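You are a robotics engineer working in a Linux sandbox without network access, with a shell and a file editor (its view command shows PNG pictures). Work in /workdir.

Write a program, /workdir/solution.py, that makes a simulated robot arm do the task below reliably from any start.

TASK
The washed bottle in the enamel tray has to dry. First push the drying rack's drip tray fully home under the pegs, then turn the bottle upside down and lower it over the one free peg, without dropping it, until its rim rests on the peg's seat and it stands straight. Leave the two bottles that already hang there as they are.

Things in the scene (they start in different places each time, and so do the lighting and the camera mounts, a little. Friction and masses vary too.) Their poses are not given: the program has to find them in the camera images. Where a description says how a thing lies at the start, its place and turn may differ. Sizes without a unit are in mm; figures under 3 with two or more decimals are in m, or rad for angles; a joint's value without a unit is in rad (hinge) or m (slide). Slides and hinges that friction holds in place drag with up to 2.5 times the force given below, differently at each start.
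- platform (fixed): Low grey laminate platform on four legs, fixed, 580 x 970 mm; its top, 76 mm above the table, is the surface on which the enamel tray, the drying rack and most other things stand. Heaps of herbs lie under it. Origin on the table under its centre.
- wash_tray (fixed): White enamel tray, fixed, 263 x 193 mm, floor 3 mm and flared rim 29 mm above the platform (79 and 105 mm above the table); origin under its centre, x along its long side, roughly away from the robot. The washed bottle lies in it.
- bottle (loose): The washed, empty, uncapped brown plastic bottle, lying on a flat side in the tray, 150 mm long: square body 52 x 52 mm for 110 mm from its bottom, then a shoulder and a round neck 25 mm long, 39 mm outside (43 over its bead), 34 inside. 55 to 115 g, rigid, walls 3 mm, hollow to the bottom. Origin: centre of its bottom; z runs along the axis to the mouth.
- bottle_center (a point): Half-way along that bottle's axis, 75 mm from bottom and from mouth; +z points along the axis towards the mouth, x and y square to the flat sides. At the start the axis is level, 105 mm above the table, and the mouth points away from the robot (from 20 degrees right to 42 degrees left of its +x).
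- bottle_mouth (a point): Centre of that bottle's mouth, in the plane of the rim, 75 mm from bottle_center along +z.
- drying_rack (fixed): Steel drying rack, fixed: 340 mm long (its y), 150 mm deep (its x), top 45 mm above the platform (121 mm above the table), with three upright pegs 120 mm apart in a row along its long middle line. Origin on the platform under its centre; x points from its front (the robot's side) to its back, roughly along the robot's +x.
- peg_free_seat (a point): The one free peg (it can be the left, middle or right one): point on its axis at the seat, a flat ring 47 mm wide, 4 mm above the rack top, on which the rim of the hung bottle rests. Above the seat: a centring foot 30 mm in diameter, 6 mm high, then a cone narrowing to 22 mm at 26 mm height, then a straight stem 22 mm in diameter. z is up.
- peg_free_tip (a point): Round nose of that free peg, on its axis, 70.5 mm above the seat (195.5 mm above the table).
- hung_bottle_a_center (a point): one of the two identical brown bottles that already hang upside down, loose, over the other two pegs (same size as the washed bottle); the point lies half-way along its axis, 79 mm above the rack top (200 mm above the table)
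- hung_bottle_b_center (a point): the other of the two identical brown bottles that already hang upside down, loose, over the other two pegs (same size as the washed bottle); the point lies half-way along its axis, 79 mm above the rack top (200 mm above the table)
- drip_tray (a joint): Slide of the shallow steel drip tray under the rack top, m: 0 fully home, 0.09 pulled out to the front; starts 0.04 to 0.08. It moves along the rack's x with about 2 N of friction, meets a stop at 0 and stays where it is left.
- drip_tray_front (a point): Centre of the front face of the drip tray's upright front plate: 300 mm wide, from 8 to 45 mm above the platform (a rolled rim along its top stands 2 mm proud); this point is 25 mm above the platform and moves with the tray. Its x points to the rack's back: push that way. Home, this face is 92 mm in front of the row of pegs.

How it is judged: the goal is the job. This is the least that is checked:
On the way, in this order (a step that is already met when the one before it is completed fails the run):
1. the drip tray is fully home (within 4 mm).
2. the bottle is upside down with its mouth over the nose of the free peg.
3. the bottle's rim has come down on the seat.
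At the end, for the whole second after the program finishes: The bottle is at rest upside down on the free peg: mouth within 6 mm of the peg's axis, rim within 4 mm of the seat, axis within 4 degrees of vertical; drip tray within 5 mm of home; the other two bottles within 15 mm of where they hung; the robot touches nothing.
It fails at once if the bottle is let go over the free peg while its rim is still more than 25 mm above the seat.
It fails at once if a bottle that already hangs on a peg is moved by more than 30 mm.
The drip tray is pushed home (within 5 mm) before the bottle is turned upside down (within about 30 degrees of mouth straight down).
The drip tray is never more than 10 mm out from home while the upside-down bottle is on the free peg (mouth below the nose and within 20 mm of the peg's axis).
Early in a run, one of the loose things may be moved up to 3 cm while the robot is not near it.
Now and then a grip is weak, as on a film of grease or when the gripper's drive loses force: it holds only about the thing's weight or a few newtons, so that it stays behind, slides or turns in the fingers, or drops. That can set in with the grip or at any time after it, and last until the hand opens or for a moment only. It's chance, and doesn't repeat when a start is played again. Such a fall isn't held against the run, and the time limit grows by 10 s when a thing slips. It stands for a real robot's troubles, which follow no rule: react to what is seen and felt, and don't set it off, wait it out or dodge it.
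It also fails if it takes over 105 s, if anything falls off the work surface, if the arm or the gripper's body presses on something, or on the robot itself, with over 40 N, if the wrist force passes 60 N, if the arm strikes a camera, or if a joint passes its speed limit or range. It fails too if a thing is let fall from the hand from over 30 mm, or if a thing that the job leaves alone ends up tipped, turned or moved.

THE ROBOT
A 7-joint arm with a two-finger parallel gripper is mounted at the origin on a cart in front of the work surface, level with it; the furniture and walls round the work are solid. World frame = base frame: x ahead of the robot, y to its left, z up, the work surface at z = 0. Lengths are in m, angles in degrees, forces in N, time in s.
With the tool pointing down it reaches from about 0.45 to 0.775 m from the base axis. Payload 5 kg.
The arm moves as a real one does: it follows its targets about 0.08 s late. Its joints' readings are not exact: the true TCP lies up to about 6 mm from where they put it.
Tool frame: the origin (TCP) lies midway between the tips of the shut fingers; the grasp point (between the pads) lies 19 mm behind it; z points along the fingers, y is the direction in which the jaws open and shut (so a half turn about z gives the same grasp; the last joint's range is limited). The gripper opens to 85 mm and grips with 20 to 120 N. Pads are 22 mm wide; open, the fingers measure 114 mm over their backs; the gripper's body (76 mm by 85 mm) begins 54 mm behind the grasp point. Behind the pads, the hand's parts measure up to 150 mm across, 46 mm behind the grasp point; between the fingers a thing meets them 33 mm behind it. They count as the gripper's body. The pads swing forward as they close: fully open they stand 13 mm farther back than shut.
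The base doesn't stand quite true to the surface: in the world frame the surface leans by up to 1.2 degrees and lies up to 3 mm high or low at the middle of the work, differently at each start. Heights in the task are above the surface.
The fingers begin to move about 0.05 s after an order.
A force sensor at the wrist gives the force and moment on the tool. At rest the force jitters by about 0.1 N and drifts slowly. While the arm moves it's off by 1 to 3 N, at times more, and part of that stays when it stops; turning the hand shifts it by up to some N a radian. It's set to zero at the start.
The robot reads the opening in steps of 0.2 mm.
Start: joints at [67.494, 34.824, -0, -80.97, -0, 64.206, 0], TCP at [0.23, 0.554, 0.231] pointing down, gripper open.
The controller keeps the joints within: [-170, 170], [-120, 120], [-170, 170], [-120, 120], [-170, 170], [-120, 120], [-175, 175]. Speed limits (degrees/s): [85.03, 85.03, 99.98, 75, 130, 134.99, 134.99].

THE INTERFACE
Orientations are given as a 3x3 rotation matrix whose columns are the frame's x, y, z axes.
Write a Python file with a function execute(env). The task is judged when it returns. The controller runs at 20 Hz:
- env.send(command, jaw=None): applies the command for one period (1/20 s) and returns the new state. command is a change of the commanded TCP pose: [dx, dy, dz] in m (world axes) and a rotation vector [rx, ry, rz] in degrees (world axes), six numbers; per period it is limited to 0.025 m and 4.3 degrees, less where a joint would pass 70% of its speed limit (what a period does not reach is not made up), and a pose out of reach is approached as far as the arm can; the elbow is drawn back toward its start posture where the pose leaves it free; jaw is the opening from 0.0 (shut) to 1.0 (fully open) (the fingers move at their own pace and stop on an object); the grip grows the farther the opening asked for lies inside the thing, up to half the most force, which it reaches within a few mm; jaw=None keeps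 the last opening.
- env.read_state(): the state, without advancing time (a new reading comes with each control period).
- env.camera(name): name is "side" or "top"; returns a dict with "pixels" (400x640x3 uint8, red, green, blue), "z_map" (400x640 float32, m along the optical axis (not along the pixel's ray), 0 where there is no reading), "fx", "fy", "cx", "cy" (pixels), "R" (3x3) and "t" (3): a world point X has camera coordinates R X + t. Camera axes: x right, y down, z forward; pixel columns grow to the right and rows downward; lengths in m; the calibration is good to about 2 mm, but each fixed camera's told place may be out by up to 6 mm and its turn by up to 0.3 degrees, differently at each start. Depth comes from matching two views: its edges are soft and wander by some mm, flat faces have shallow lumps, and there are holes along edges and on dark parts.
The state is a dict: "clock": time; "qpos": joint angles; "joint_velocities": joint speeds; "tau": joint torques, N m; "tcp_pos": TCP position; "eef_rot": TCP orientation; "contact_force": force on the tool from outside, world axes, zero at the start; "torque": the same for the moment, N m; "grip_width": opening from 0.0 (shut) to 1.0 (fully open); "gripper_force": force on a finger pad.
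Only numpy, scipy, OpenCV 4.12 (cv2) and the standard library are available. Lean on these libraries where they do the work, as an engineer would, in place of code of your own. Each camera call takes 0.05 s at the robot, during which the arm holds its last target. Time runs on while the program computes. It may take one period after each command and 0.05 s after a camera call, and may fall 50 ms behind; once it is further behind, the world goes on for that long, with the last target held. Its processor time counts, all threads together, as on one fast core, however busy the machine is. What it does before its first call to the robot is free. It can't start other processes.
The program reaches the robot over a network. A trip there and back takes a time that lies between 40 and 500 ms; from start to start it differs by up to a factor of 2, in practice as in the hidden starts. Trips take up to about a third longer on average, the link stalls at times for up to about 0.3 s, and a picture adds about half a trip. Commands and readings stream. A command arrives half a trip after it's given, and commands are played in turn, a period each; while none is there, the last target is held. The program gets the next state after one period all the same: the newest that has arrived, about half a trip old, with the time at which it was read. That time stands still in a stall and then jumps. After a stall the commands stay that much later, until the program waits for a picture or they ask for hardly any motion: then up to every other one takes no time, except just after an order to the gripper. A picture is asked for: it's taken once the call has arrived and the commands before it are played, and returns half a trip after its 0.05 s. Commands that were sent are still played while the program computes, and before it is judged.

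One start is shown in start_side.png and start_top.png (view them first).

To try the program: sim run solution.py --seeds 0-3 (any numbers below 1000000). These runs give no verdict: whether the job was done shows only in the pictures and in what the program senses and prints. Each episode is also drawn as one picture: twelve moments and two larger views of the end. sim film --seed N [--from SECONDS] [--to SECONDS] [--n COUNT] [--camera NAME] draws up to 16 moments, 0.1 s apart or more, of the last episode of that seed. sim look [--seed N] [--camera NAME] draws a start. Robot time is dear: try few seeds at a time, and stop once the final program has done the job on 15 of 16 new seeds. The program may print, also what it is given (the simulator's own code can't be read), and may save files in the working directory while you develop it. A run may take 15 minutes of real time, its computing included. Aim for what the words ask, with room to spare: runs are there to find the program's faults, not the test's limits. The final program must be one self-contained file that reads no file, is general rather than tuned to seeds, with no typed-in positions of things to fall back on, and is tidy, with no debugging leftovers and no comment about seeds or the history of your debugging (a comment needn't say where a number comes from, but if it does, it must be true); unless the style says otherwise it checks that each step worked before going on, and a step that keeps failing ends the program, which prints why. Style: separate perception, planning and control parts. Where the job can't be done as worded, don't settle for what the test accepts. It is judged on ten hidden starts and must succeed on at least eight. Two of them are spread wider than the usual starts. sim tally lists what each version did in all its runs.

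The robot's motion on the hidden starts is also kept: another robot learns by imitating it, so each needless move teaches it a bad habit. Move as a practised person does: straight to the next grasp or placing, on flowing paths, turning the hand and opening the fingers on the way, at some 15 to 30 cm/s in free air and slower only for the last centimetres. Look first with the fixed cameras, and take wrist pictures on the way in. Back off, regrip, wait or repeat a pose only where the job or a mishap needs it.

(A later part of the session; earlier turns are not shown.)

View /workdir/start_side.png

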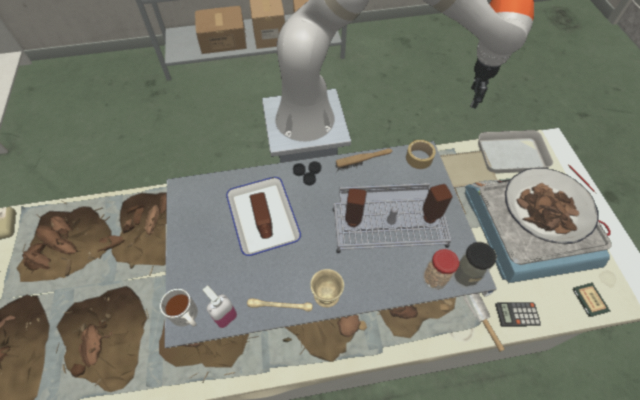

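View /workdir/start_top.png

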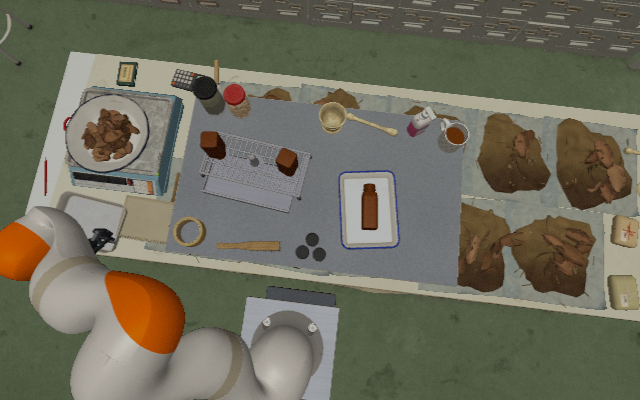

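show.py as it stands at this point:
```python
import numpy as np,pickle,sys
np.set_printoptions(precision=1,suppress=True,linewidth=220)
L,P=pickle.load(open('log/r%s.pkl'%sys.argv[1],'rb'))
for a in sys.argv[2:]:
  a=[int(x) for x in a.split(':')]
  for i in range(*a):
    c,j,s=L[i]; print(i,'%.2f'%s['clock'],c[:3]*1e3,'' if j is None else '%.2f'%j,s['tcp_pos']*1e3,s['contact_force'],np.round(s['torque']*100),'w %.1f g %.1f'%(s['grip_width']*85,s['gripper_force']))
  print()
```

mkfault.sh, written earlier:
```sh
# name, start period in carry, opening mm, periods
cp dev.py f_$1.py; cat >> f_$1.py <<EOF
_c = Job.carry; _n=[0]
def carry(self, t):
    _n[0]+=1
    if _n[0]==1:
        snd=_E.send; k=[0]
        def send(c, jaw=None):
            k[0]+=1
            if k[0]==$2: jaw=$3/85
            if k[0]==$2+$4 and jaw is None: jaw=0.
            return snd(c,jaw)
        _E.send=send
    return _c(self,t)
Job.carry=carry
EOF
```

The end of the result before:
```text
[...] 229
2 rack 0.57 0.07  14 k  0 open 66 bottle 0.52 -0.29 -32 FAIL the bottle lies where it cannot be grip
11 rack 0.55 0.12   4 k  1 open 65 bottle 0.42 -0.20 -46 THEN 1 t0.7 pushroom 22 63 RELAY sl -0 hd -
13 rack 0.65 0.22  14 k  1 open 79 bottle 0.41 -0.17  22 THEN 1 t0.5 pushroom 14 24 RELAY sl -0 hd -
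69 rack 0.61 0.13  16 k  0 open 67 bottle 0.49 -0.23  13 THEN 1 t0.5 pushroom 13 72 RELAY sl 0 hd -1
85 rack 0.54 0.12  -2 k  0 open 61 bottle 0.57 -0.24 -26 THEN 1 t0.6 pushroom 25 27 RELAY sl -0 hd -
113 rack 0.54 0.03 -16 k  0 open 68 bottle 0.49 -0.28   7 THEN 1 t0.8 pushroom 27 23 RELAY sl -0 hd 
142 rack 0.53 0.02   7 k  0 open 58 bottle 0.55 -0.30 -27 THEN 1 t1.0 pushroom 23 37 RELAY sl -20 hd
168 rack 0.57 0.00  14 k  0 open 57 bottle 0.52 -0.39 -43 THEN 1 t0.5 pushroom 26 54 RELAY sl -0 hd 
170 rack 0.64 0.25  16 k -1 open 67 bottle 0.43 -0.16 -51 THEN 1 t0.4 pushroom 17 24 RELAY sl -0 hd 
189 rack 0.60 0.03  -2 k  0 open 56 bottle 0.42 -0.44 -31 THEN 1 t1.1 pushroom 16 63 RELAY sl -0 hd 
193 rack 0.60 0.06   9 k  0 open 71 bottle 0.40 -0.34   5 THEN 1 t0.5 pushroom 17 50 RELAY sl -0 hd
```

```bash
cd /workdir && sh mkfault.sh drop 52 60 5 && sim run f_drop.py --seeds 17 2>&1 | tail -60
```

```text
seed 17: ran (49.01 s, 1.76 s of it while the program computed)
  peaks (forces smoothed over 0.04 s; joint_speed as a share of its limit): {'wrist_N': 36.8, 'joint_speed': 0.54}
  printed:
         1.1 tray_opening [0:0] Fmax 0 55.2
         1.4 transfer [0:0] Fmax 0 peg 1 slant 45 head -55
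         6.2 press [47:96] Fmax 16 reached 67.2 free 65.5 F [-12.4   1.3   9.3] touch 12.3 open 55.2
        10.7 tray_opening [175:175] Fmax 0 -1.8
        10.8 reach [96:175] Fmax 27 moved [0. 0. 0.]
        12.6 pick [175:211] Fmax 5 w 51.1 pad 62
       carry raised Mishap('the bottle slid out of the fingers') 211 284
    the bottle slid out of the fingers; looking again
        16.5 withdraw [284:289] Fmax 2 
        17.6 find_bottle_on_peg [289:289] Fmax 0 False
        17.7 locate [289:289] Fmax 0 mouth-seat [190.3 -66.9 -20.6] tilt 90.0
        18.0 transfer [289:289] Fmax 0 peg 0 slant -20 head 44
        20.9 reach [289:337] Fmax 4 moved [0. 0. 0.]
        22.6 pick [337:371] Fmax 3 w 51.3 pad 59
        25.8 carry [371:435] Fmax 4 w 51.1 pad 62 q [ -39.5   26.7   14.  -115.8   24.6   33.7   90.4]
        28.1 press [435:480] Fmax 15 reached 8.6 free 5.0 F [-3.1 -0.4 14.6] 
        29.2 withdraw [480:504] Fmax 40 
        30.4 find_bottle_on_peg [504:504] Fmax 0 False
        30.6 locate [504:504] Fmax 0 mouth-seat [-151.6 -363.9  -20.3] tilt 90.0
        30.6 transfer [504:504] Fmax 0 peg 1 slant 20 head -28
        34.7 reach [504:572] Fmax 3 moved [0. 0. 0.]
        36.4 pick [572:606] Fmax 22 w 51.3 pad 47
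        40.2 carry [606:683] Fmax 7 w 51.1 pad 62 q [  29.1   14.8   12.9 -115.8  -87.6   61.2  123.7]
        41.3 see_held [683:683] Fmax 0 mouth-seat [ -4.1  -8.2 105.7] tilt 0.8
        45.2 press [697:760] Fmax 9 reached 75.4 free 69.5 F [-1.3  0.3  8.5] 
        46.4 withdraw [760:784] Fmax 25 
        47.6 find_bottle_on_peg [784:784] Fmax 0 mouth-seat [-0.5 -1.2  0.2] tilt 0.6
    the drip tray is home and the bottle hangs on the free peg
    log 60112 min pad while held 0.0
seed 17 drawn, picture: /workdir/pics/film_40_17.png
1 run
```

```bash
cd /workdir && python3 show.py 60112 474:492 590:615
```

View /workdir/pics/film_40_17.png

```text
474 27.75 [ 0.   0.  -0.1]  [ 457.9 -127.1   88.9] [ 0.  -0.5 -0.9] [-30.  35.   2.] w 51.1 g 62.5
475 27.79 [ 0.  0. -0.]  [ 457.9 -127.1   88.8] [-0.1 -0.4 -0.8] [-30.  35.   2.] w 51.1 g 62.5
476 27.84 [ 0.  0. -0.]  [ 457.9 -127.1   88.8] [ 0.  -0.5 -0.9] [-30.  34.   2.] w 51.1 g 62.5
477 27.92 [ 0.   0.  -0.1]  [ 457.9 -127.1   88.6] [ 0.2 -0.5 -1. ] [-30.  34.   2.] w 51.1 g 62.5
478 27.97 [ 0.   0.  -0.2]  [ 457.9 -127.1   88.5] [-1.1 -0.4  5.3] [-14.  26.   7.] w 51.1 g 62.9
479 28.05 [-0.  -0.   1.5]  [ 458.  -127.1   88.4] [-3.1 -0.4 14.6] [18.  4. 15.] w 51.3 g 63.9
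480 28.10 [0. 0. 0.] 0.78 [ 458.1 -127.1   88.4] [-5.1 -0.4 24.7] [ 51. -17.  24.] w 51.3 g 65.0
481 28.15 [0. 0. 0.] 0.78 [ 458.2 -127.1   88.3] [-6.1 -0.  30. ] [ 68. -27.  29.] w 51.3 g 65.6
482 28.20 [0. 0. 0.] 0.78 [ 458.3 -127.2   88.3] [-6.3 -0.1 31.3] [ 72. -30.  30.] w 51.3 g 65.7
483 28.23 [0. 0. 0.] 0.78 [ 458.3 -127.2   88.3] [-6.8 -0.2 33.6] [ 80. -33.  32.] w 51.3 g 66.0
484 28.28 [0. 0. 0.] 0.78 [ 458.4 -127.2   88.3] [-8.1 -0.3 39. ] [ 97. -45.  36.] w 51.3 g 66.5
485 28.34 [-0.  -0.   0.1]  [ 458.3 -127.1   88.6] [-0.4 -0.6 -0.6] [-32.  30.   3.] w 51.1 g 62.3
486 28.39 [-0.  -0.   0.4]  [ 458.  -127.1   88.8] [-0.5 -0.4  0.4] [-24.  29.   2.] w 54.8 g 0.0
487 28.44 [-0.  -0.   1.1]  [ 457.9 -127.1   89. ] [-0.1 -0.5  0.2] [-25.  28.   1.] w 61.7 g 0.0
488 28.49 [-0.  -0.   2.2]  [ 457.9 -127.1   89. ] [ 0.1 -0.6  0.1] [-25.  29.   1.] w 65.9 g 0.0
489 28.54 [-0.  -0.1  3.5]  [ 457.9 -127.1   89. ] [-0.1 -0.5 -0.1] [-26.  28.   1.] w 65.9 g 0.0
490 28.56 [-0.  -0.1  4.9]  [ 457.9 -127.1   89. ] [ 0.  -0.5  0.1] [-25.  28.   2.] w 65.9 g 0.0
491 28.61 [-0.  -0.1  6.2]  [ 457.9 -127.1   89. ] [ 0.1 -0.5 -0.1] [-25.  27.   2.] w 65.9 g 0.0

590 35.61 [ 0.   0.  -0.4]  [ 477.7 -108.6  120.1] [ 1.1  0.3 -2.3] [ 25. -35.   1.] w 82.0 g 0.0
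591 35.66 [ 0.   0.  -0.1]  [ 477.5 -108.5  115. ] [ 0.3 -0.3  0.4] [ 21. -27.  -0.] w 82.0 g 0.0
592 35.71 [0. 0. 0.] 0.80 [ 477.7 -108.5  110.1] [0.6 0.2 0. ] [ 22. -28.   1.] w 82.0 g 0.0
593 35.77 [0. 0. 0.] 0.74 [ 477.7 -108.4  103.7] [ 0.2  0.  -1.4] [ 24. -29.  -0.] w 82.0 g 0.0
594 35.82 [0. 0. 0.] 0.69 [ 477.7 -108.3   99. ] [-0.7  0.1 -1.7] [ 24. -30.   0.] w 82.0 g 0.0
595 35.83 [0. 0. 0.] 0.66 [ 477.7 -108.3   98.3] [-0.9  0.6 -1.3] [ 24. -29.   1.] w 82.0 g 0.0
596 35.88 [0. 0. 0.] 0.64 [ 477.6 -108.2   94.8] [-0.3  0.3 -0.6] [ 24. -29.   0.] w 82.0 g 0.0
597 35.92 [0. 0. 0.] 0.61 [ 477.6 -108.2   92.5] [ 0.2  0.2 -0.2] [ 23. -29.   1.] w 82.0 g 0.0
598 36.00 [0. 0. 0.] 0.59 [ 477.6 -108.1   90.7] [ 0.2 -0.2 -0.4] [ 23. -29.   0.] w 82.0 g 0.0
599 36.05 [0. 0. 0.] 0.00 [ 477.7 -108.1   90.3] [-0.1 -0.1 -0.1] [ 23. -29.   0.] w 82.0 g 0.0
600 36.12 [0. 0. 0.] 0.00 [ 477.7 -108.1   90.2] [-0.1  0.1 -0.1] [ 22. -28.   0.] w 75.3 g 0.0
601 36.17 [0. 0. 0.] 0.00 [ 477.7 -108.2   90.2] [ 0.   0.  -0.1] [ 23. -28.   0.] w 68.4 g 0.0
602 36.19 [0. 0. 0.] 0.00 [ 477.7 -108.2   90.2] [-0. -0. -0.] [ 23. -29.   0.] w 64.9 g 0.0
603 36.24 [0. 0. 0.] 0.00 [ 477.7 -108.2   90.2] [ 0.1 -0.   0.1] [ 23. -29.   0.] w 57.7 g 0.0
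604 36.33 [0. 0. 0.] 0.00 [ 477.7 -108.1   90.2] [0.  0.1 0.1] [ 22. -30.  -0.] w 52.8 g 0.0
605 36.38 [0. 0. 0.] 0.00 [ 477.7 -108.2   90.2] [-2.   4.  21.9] [-13.  97. -29.] w 51.3 g 46.9
606 36.41 [-0.  -0.   0.2]  [ 477.8 -108.2   90.4] [-0.4  0.5  4.8] [ 9. -2. -7.] w 51.1 g 61.6
607 36.46 [-0.  -0.   0.7]  [ 477.8 -108.2   90.4] [-0.3  1.1  6.5] [ 5.  0. -6.] w 51.1 g 61.6
608 36.51 [-0.  -0.   1.9]  [ 477.8 -108.2   90.4] [-0.1  1.   6.3] [ 7. -0. -5.] w 51.1 g 61.6
609 36.56 [-0.  -0.1  3.6]  [ 477.8 -108.1   90.4] [-0.3  1.   6.1] [ 9. -1. -6.] w 51.1 g 61.7
610 36.61 [-0.  -0.1  5.8]  [ 477.8 -108.1   90.4] [-0.3  1.1  5.8] [10. -2. -6.] w 51.1 g 61.7
611 36.67 [-0.  -0.1  8. ]  [ 477.8 -108.1   90.3] [-0.3  1.2  5.6] [12. -4. -5.] w 51.1 g 61.7
612 36.72 [-0.  -0.1  5.1]  [ 477.8 -108.1   90.3] [-0.3  1.3  5.3] [13. -4. -5.] w 51.1 g 61.7
613 36.73 [-0.8  0.1  6.6]  [ 477.8 -108.1   90.3] [-0.3  1.3  5.2] [14. -4. -5.] w 51.1 g 61.7
614 36.77 [-4.3  0.9 10. ]  [ 477.8 -108.1   90.3] [-0.   0.8  3.4] [ 18. -15.  -3.] w 51.1 g 61.6
```

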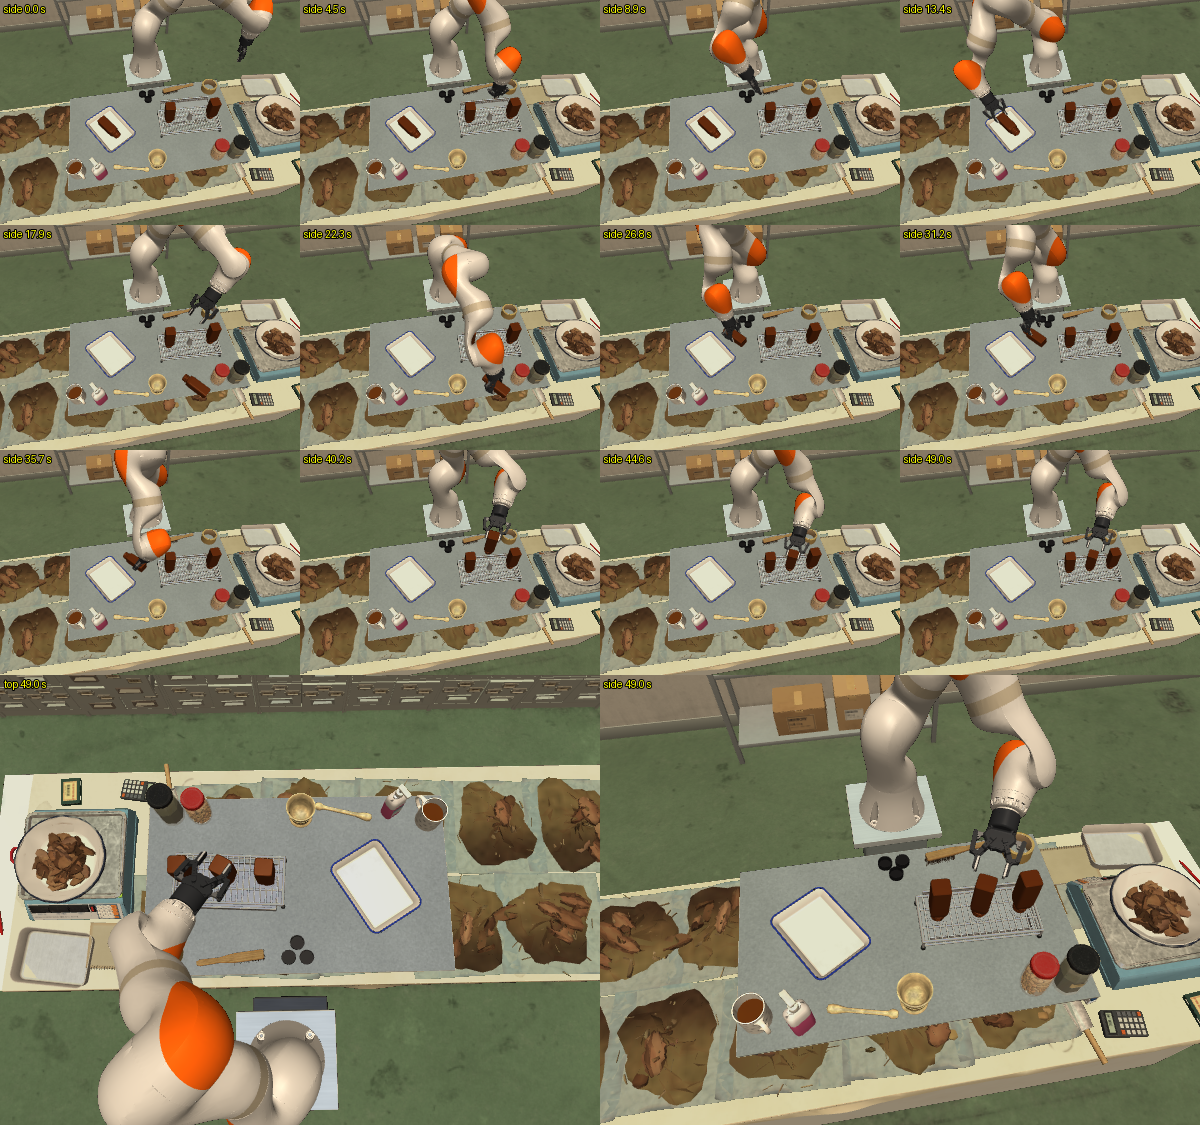

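```bash
cd /workdir && md5sum solution.py && sim run solution.py --seeds 104-107 2>&1 | tail -40
```

```text
1e0b487c5460459096fece8be745f196  solution.py
seed 104: ran (22.92 s, 0.83 s of it while the program computed)
  peaks (forces smoothed over 0.04 s; joint_speed as a share of its limit): {'wrist_N': 31.03, 'joint_speed': 0.54}
  printed:
    the drip tray is home and the bottle hangs on the free peg
seed 105: ran (25.05 s, 0.78 s of it while the program computed)
  peaks (forces smoothed over 0.04 s; joint_speed as a share of its limit): {'wrist_N': 24.95, 'joint_speed': 0.47}
  printed:
    the drip tray is home and the bottle hangs on the free peg
seed 106: ran (25.36 s, 0.7 s of it while the program computed)
  peaks (forces smoothed over 0.04 s; joint_speed as a share of its limit): {'wrist_N': 27.7, 'joint_speed': 0.35}
  printed:
    the drip tray is home and the bottle hangs on the free peg
seed 107: ran (23.92 s, 0.87 s of it while the program computed)
  peaks (forces smoothed over 0.04 s; joint_speed as a share of its limit): {'wrist_N': 26.0, 'joint_speed': 0.42}
  printed:
    the drip tray is home and the bottle hangs on the free peg
seed 104 drawn, picture: /workdir/pics/film_44_104.png
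seed 105 drawn, picture: /workdir/pics/film_44_105.png
seed 106 drawn, picture: /workdir/pics/film_44_106.png
seed 107 drawn, picture: /workdir/pics/film_44_107.png
4 run
```

```bash
cd /workdir && sim run solution.py --seeds 108-113 2>&1 | tail -50
```

```text
seed 108: ran (23.6 s, 0.85 s of it while the program computed)
  peaks (forces smoothed over 0.04 s; joint_speed as a share of its limit): {'wrist_N': 22.78, 'joint_speed': 0.49}
  printed:
    the drip tray is home and the bottle hangs on the free peg
seed 109: ran (22.77 s, 0.84 s of it while the program computed)
  peaks (forces smoothed over 0.04 s; joint_speed as a share of its limit): {'wrist_N': 27.34, 'joint_speed': 0.33}
  printed:
    the drip tray is home and the bottle hangs on the free peg
seed 110: ran (23.12 s, 0.72 s of it while the program computed)
  peaks (forces smoothed over 0.04 s; joint_speed as a share of its limit): {'wrist_N': 25.39, 'joint_speed': 0.45}
  printed:
    the drip tray is home and the bottle hangs on the free peg
seed 111: ran (26.83 s, 0.79 s of it while the program computed)
  peaks (forces smoothed over 0.04 s; joint_speed as a share of its limit): {'wrist_N': 22.2, 'joint_speed': 0.46}
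  printed:
    the drip tray is home and the bottle hangs on the free peg
seed 112: ran (22.97 s, 0.75 s of it while the program computed)
  peaks (forces smoothed over 0.04 s; joint_speed as a share of its limit): {'wrist_N': 28.16, 'joint_speed': 0.54}
  printed:
    the drip tray is home and the bottle hangs on the free peg
seed 113: ran (28.93 s, 0.85 s of it while the program computed)
  peaks (forces smoothed over 0.04 s; joint_speed as a share of its limit): {'wrist_N': 26.1, 'joint_speed': 0.44}
  printed:
    the bottle slid out of the fingers; looking again
    the drip tray is home and the bottle hangs on the free peg
seed 108 drawn, picture: /workdir/pics/film_50_108.png
seed 109 drawn, picture: /workdir/pics/film_50_109.png
seed 110 drawn, picture: /workdir/pics/film_50_110.png
seed 111 drawn, picture: /workdir/pics/film_50_111.png
seed 112 drawn, picture: /workdir/pics/film_50_112.png
seed 113 drawn, picture: /workdir/pics/film_50_113.png
6 run
```

```bash
cd /workdir && sim run solution.py --seeds 114-119 2>&1 | tail -50
```

View /workdir/pics/film_50_113.png

```text
seed 114: ran (36.57 s, 1.47 s of it while the program computed)
  peaks (forces smoothed over 0.04 s; joint_speed as a share of its limit): {'wrist_N': 26.6, 'joint_speed': 0.52}
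  printed:
    the drip tray is home and the bottle hangs on the free peg
seed 115: ran (25.46 s, 0.81 s of it while the program computed)
  peaks (forces smoothed over 0.04 s; joint_speed as a share of its limit): {'wrist_N': 26.89, 'joint_speed': 0.49}
  printed:
    the drip tray is home and the bottle hangs on the free peg
seed 116: ran (22.73 s, 0.72 s of it while the program computed)
  peaks (forces smoothed over 0.04 s; joint_speed as a share of its limit): {'wrist_N': 26.09, 'joint_speed': 0.48}
  printed:
    the drip tray is home and the bottle hangs on the free peg
seed 117: ran (27.33 s, 0.69 s of it while the program computed)
  peaks (forces smoothed over 0.04 s; joint_speed as a share of its limit): {'wrist_N': 28.2, 'joint_speed': 0.42}
  printed:
    the drip tray is home and the bottle hangs on the free peg
seed 118: ran (24.59 s, 0.72 s of it while the program computed)
  peaks (forces smoothed over 0.04 s; joint_speed as a share of its limit): {'wrist_N': 26.85, 'joint_speed': 0.53}
  printed:
    the drip tray is home and the bottle hangs on the free peg
seed 119: ran (24.62 s, 0.73 s of it while the program computed)
  peaks (forces smoothed over 0.04 s; joint_speed as a share of its limit): {'wrist_N': 28.73, 'joint_speed': 0.53}
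  printed:
    the drip tray is home and the bottle hangs on the free peg
seed 114 drawn, picture: /workdir/pics/film_56_114.png
seed 115 drawn, picture: /workdir/pics/film_56_115.png
seed 116 drawn, picture: /workdir/pics/film_56_116.png
seed 117 drawn, picture: /workdir/pics/film_56_117.png
seed 118 drawn, picture: /workdir/pics/film_56_118.png
seed 119 drawn, picture: /workdir/pics/film_56_119.png
6 run
```

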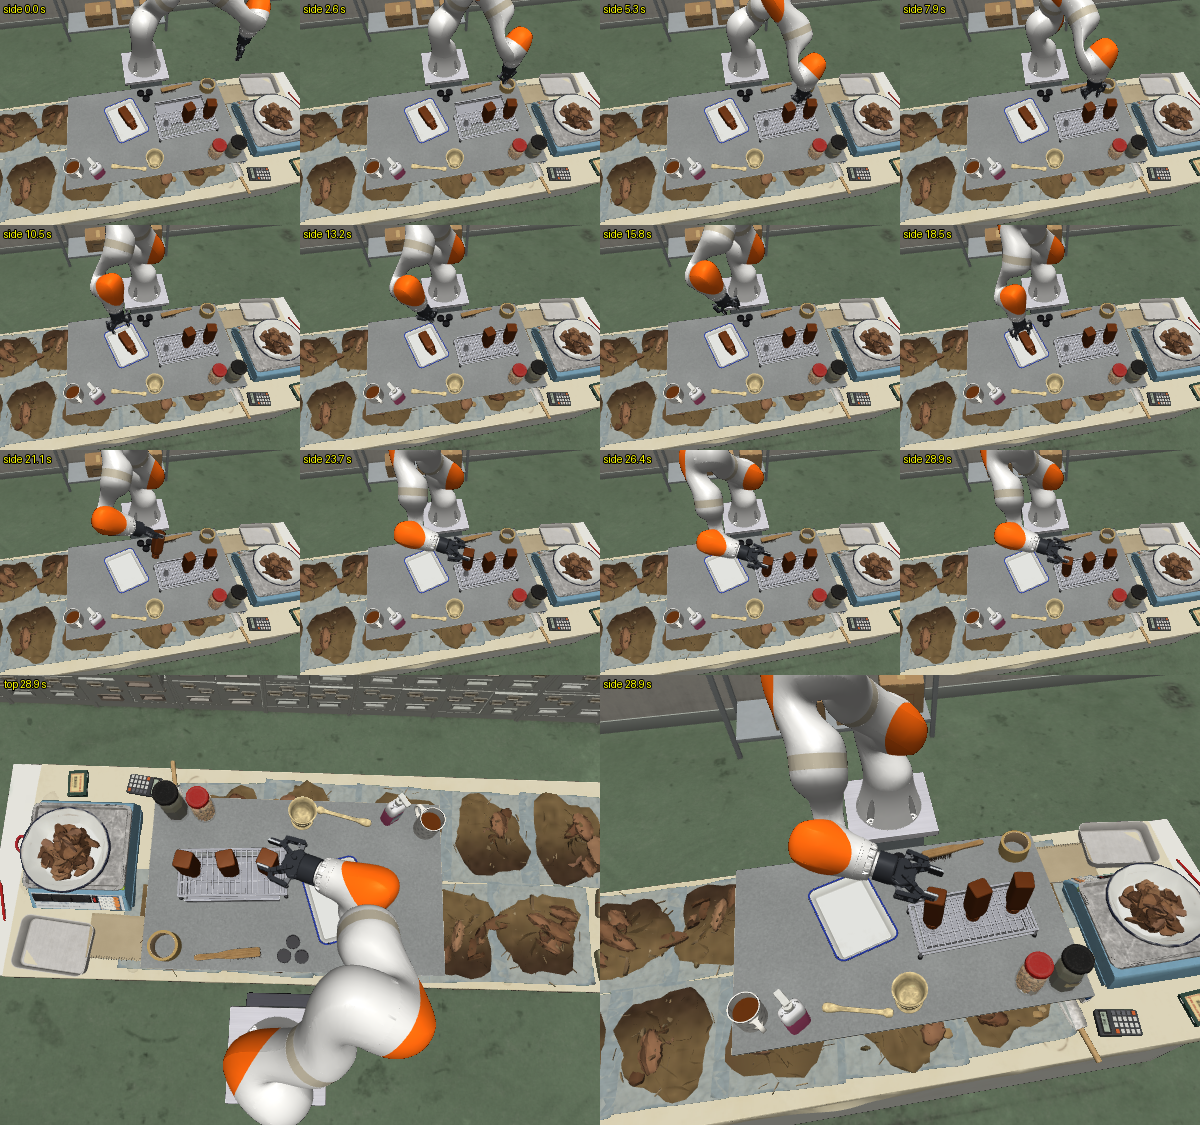

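```bash
cd /workdir && python3 - <<'EOF'
import cv2,glob,numpy as np
t=[]
for s in range(104,120):
    im=cv2.imread(glob.glob(f'pics/film_*_{s}.png')[0])[820:1040,850:1130]; im=cv2.resize(im,None,fx=1.5,fy=1.5,interpolation=cv2.INTER_CUBIC); cv2.putText(im,str(s),(5,25),0,.8,(0,255,255),2); t.append(im)
cv2.imwrite('pics/ends.png',np.vstack([np.hstack(t[i:i+4]) for i in range(0,16,4)]))
EOF
sim tally | tail -5; md5sum solution.py; grep -nE 'seed|open\(|pickle|debug|TODO' solution.py; python3 -m pyflakes solution.py 2>&1 | head; wc -l solution.py
```

View /workdir/pics/ends.png

View /workdir/pics/film_56_114.png

```text
version 16, f_drop.py: 1 runs, on seeds 17; peak wrist force 26 N, highest fall 137 mm, largest shift of a thing to be left alone 0 mm
version 17, f_drop.py: 1 runs, on seeds 17; peak wrist force 43 N, highest fall 139 mm, largest shift of a thing to be left alone 0 mm
version 18, solution.py: 4 runs, on seeds 100-103; peak wrist force 29 N, highest fall 0 mm, largest shift of a thing to be left alone 2 mm
version 19, f_drop.py: 1 runs, on seeds 17; peak wrist force 37 N, highest fall 110 mm, largest shift of a thing to be left alone 0 mm
version 20, solution.py as it stands: 16 runs, on seeds 104-119; peak wrist force 31 N, highest fall 0 mm, largest shift of a thing to be left alone 0 mm
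1e0b487c5460459096fece8be745f196  solution.py
1443 solution.py
```

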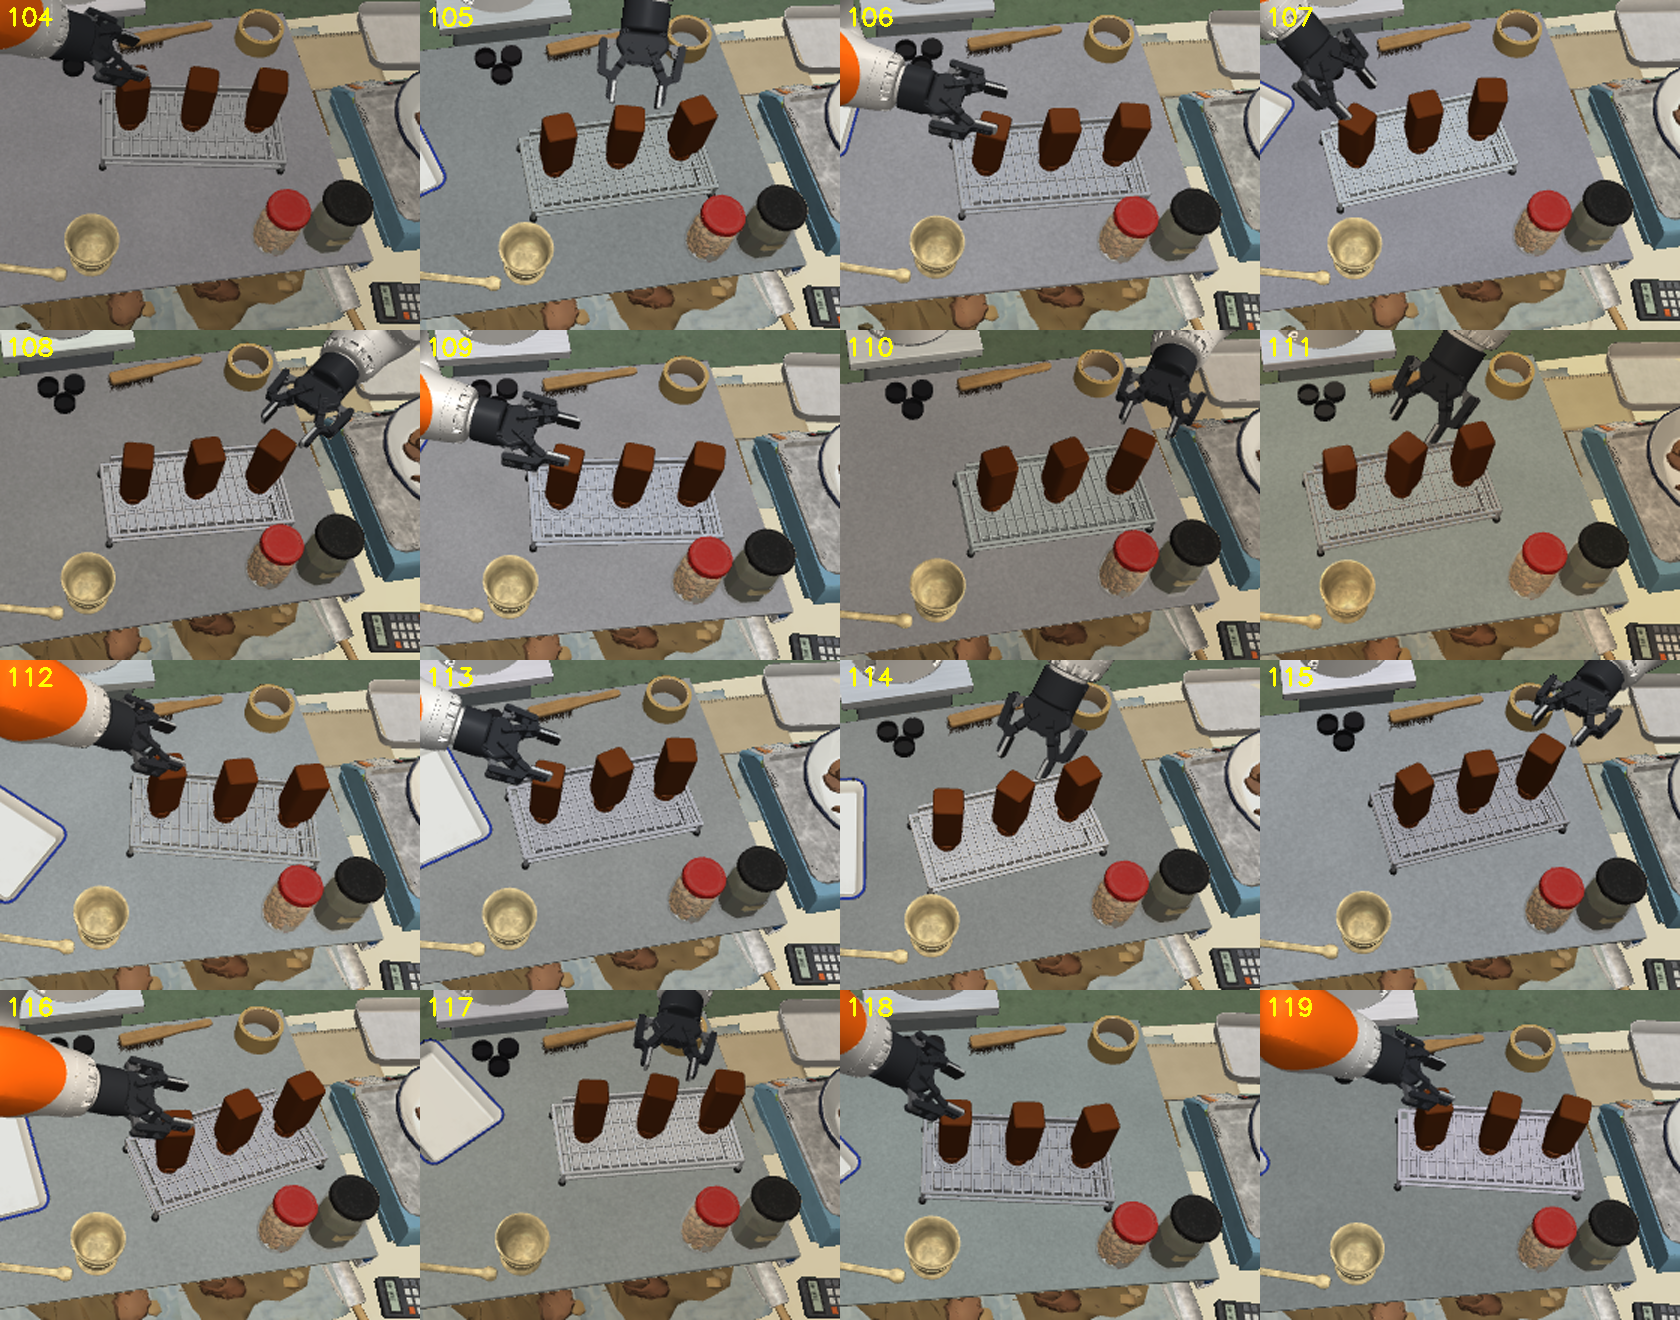

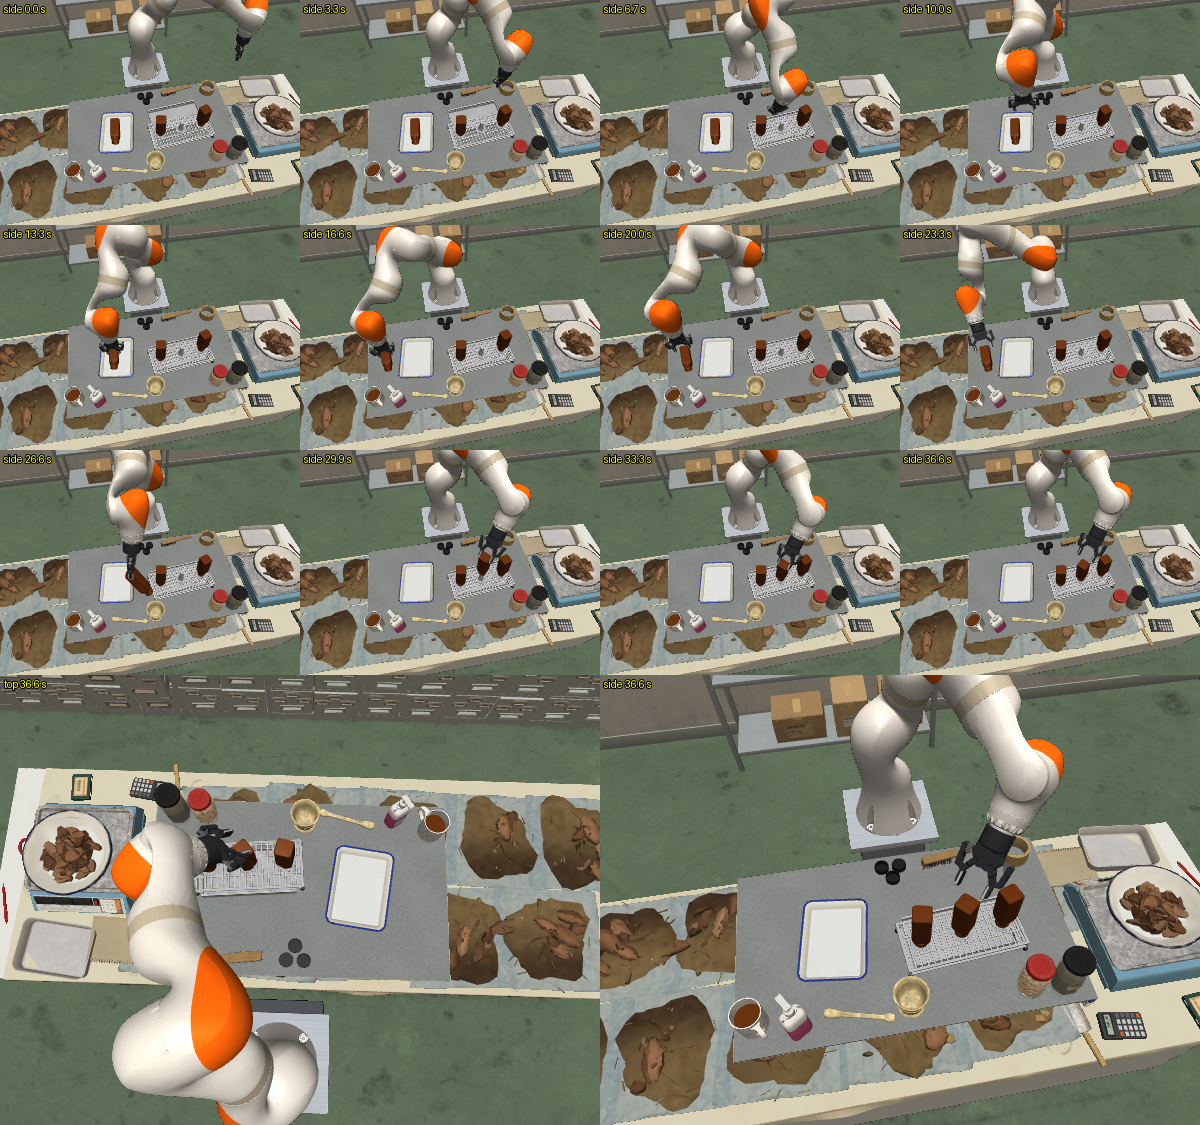

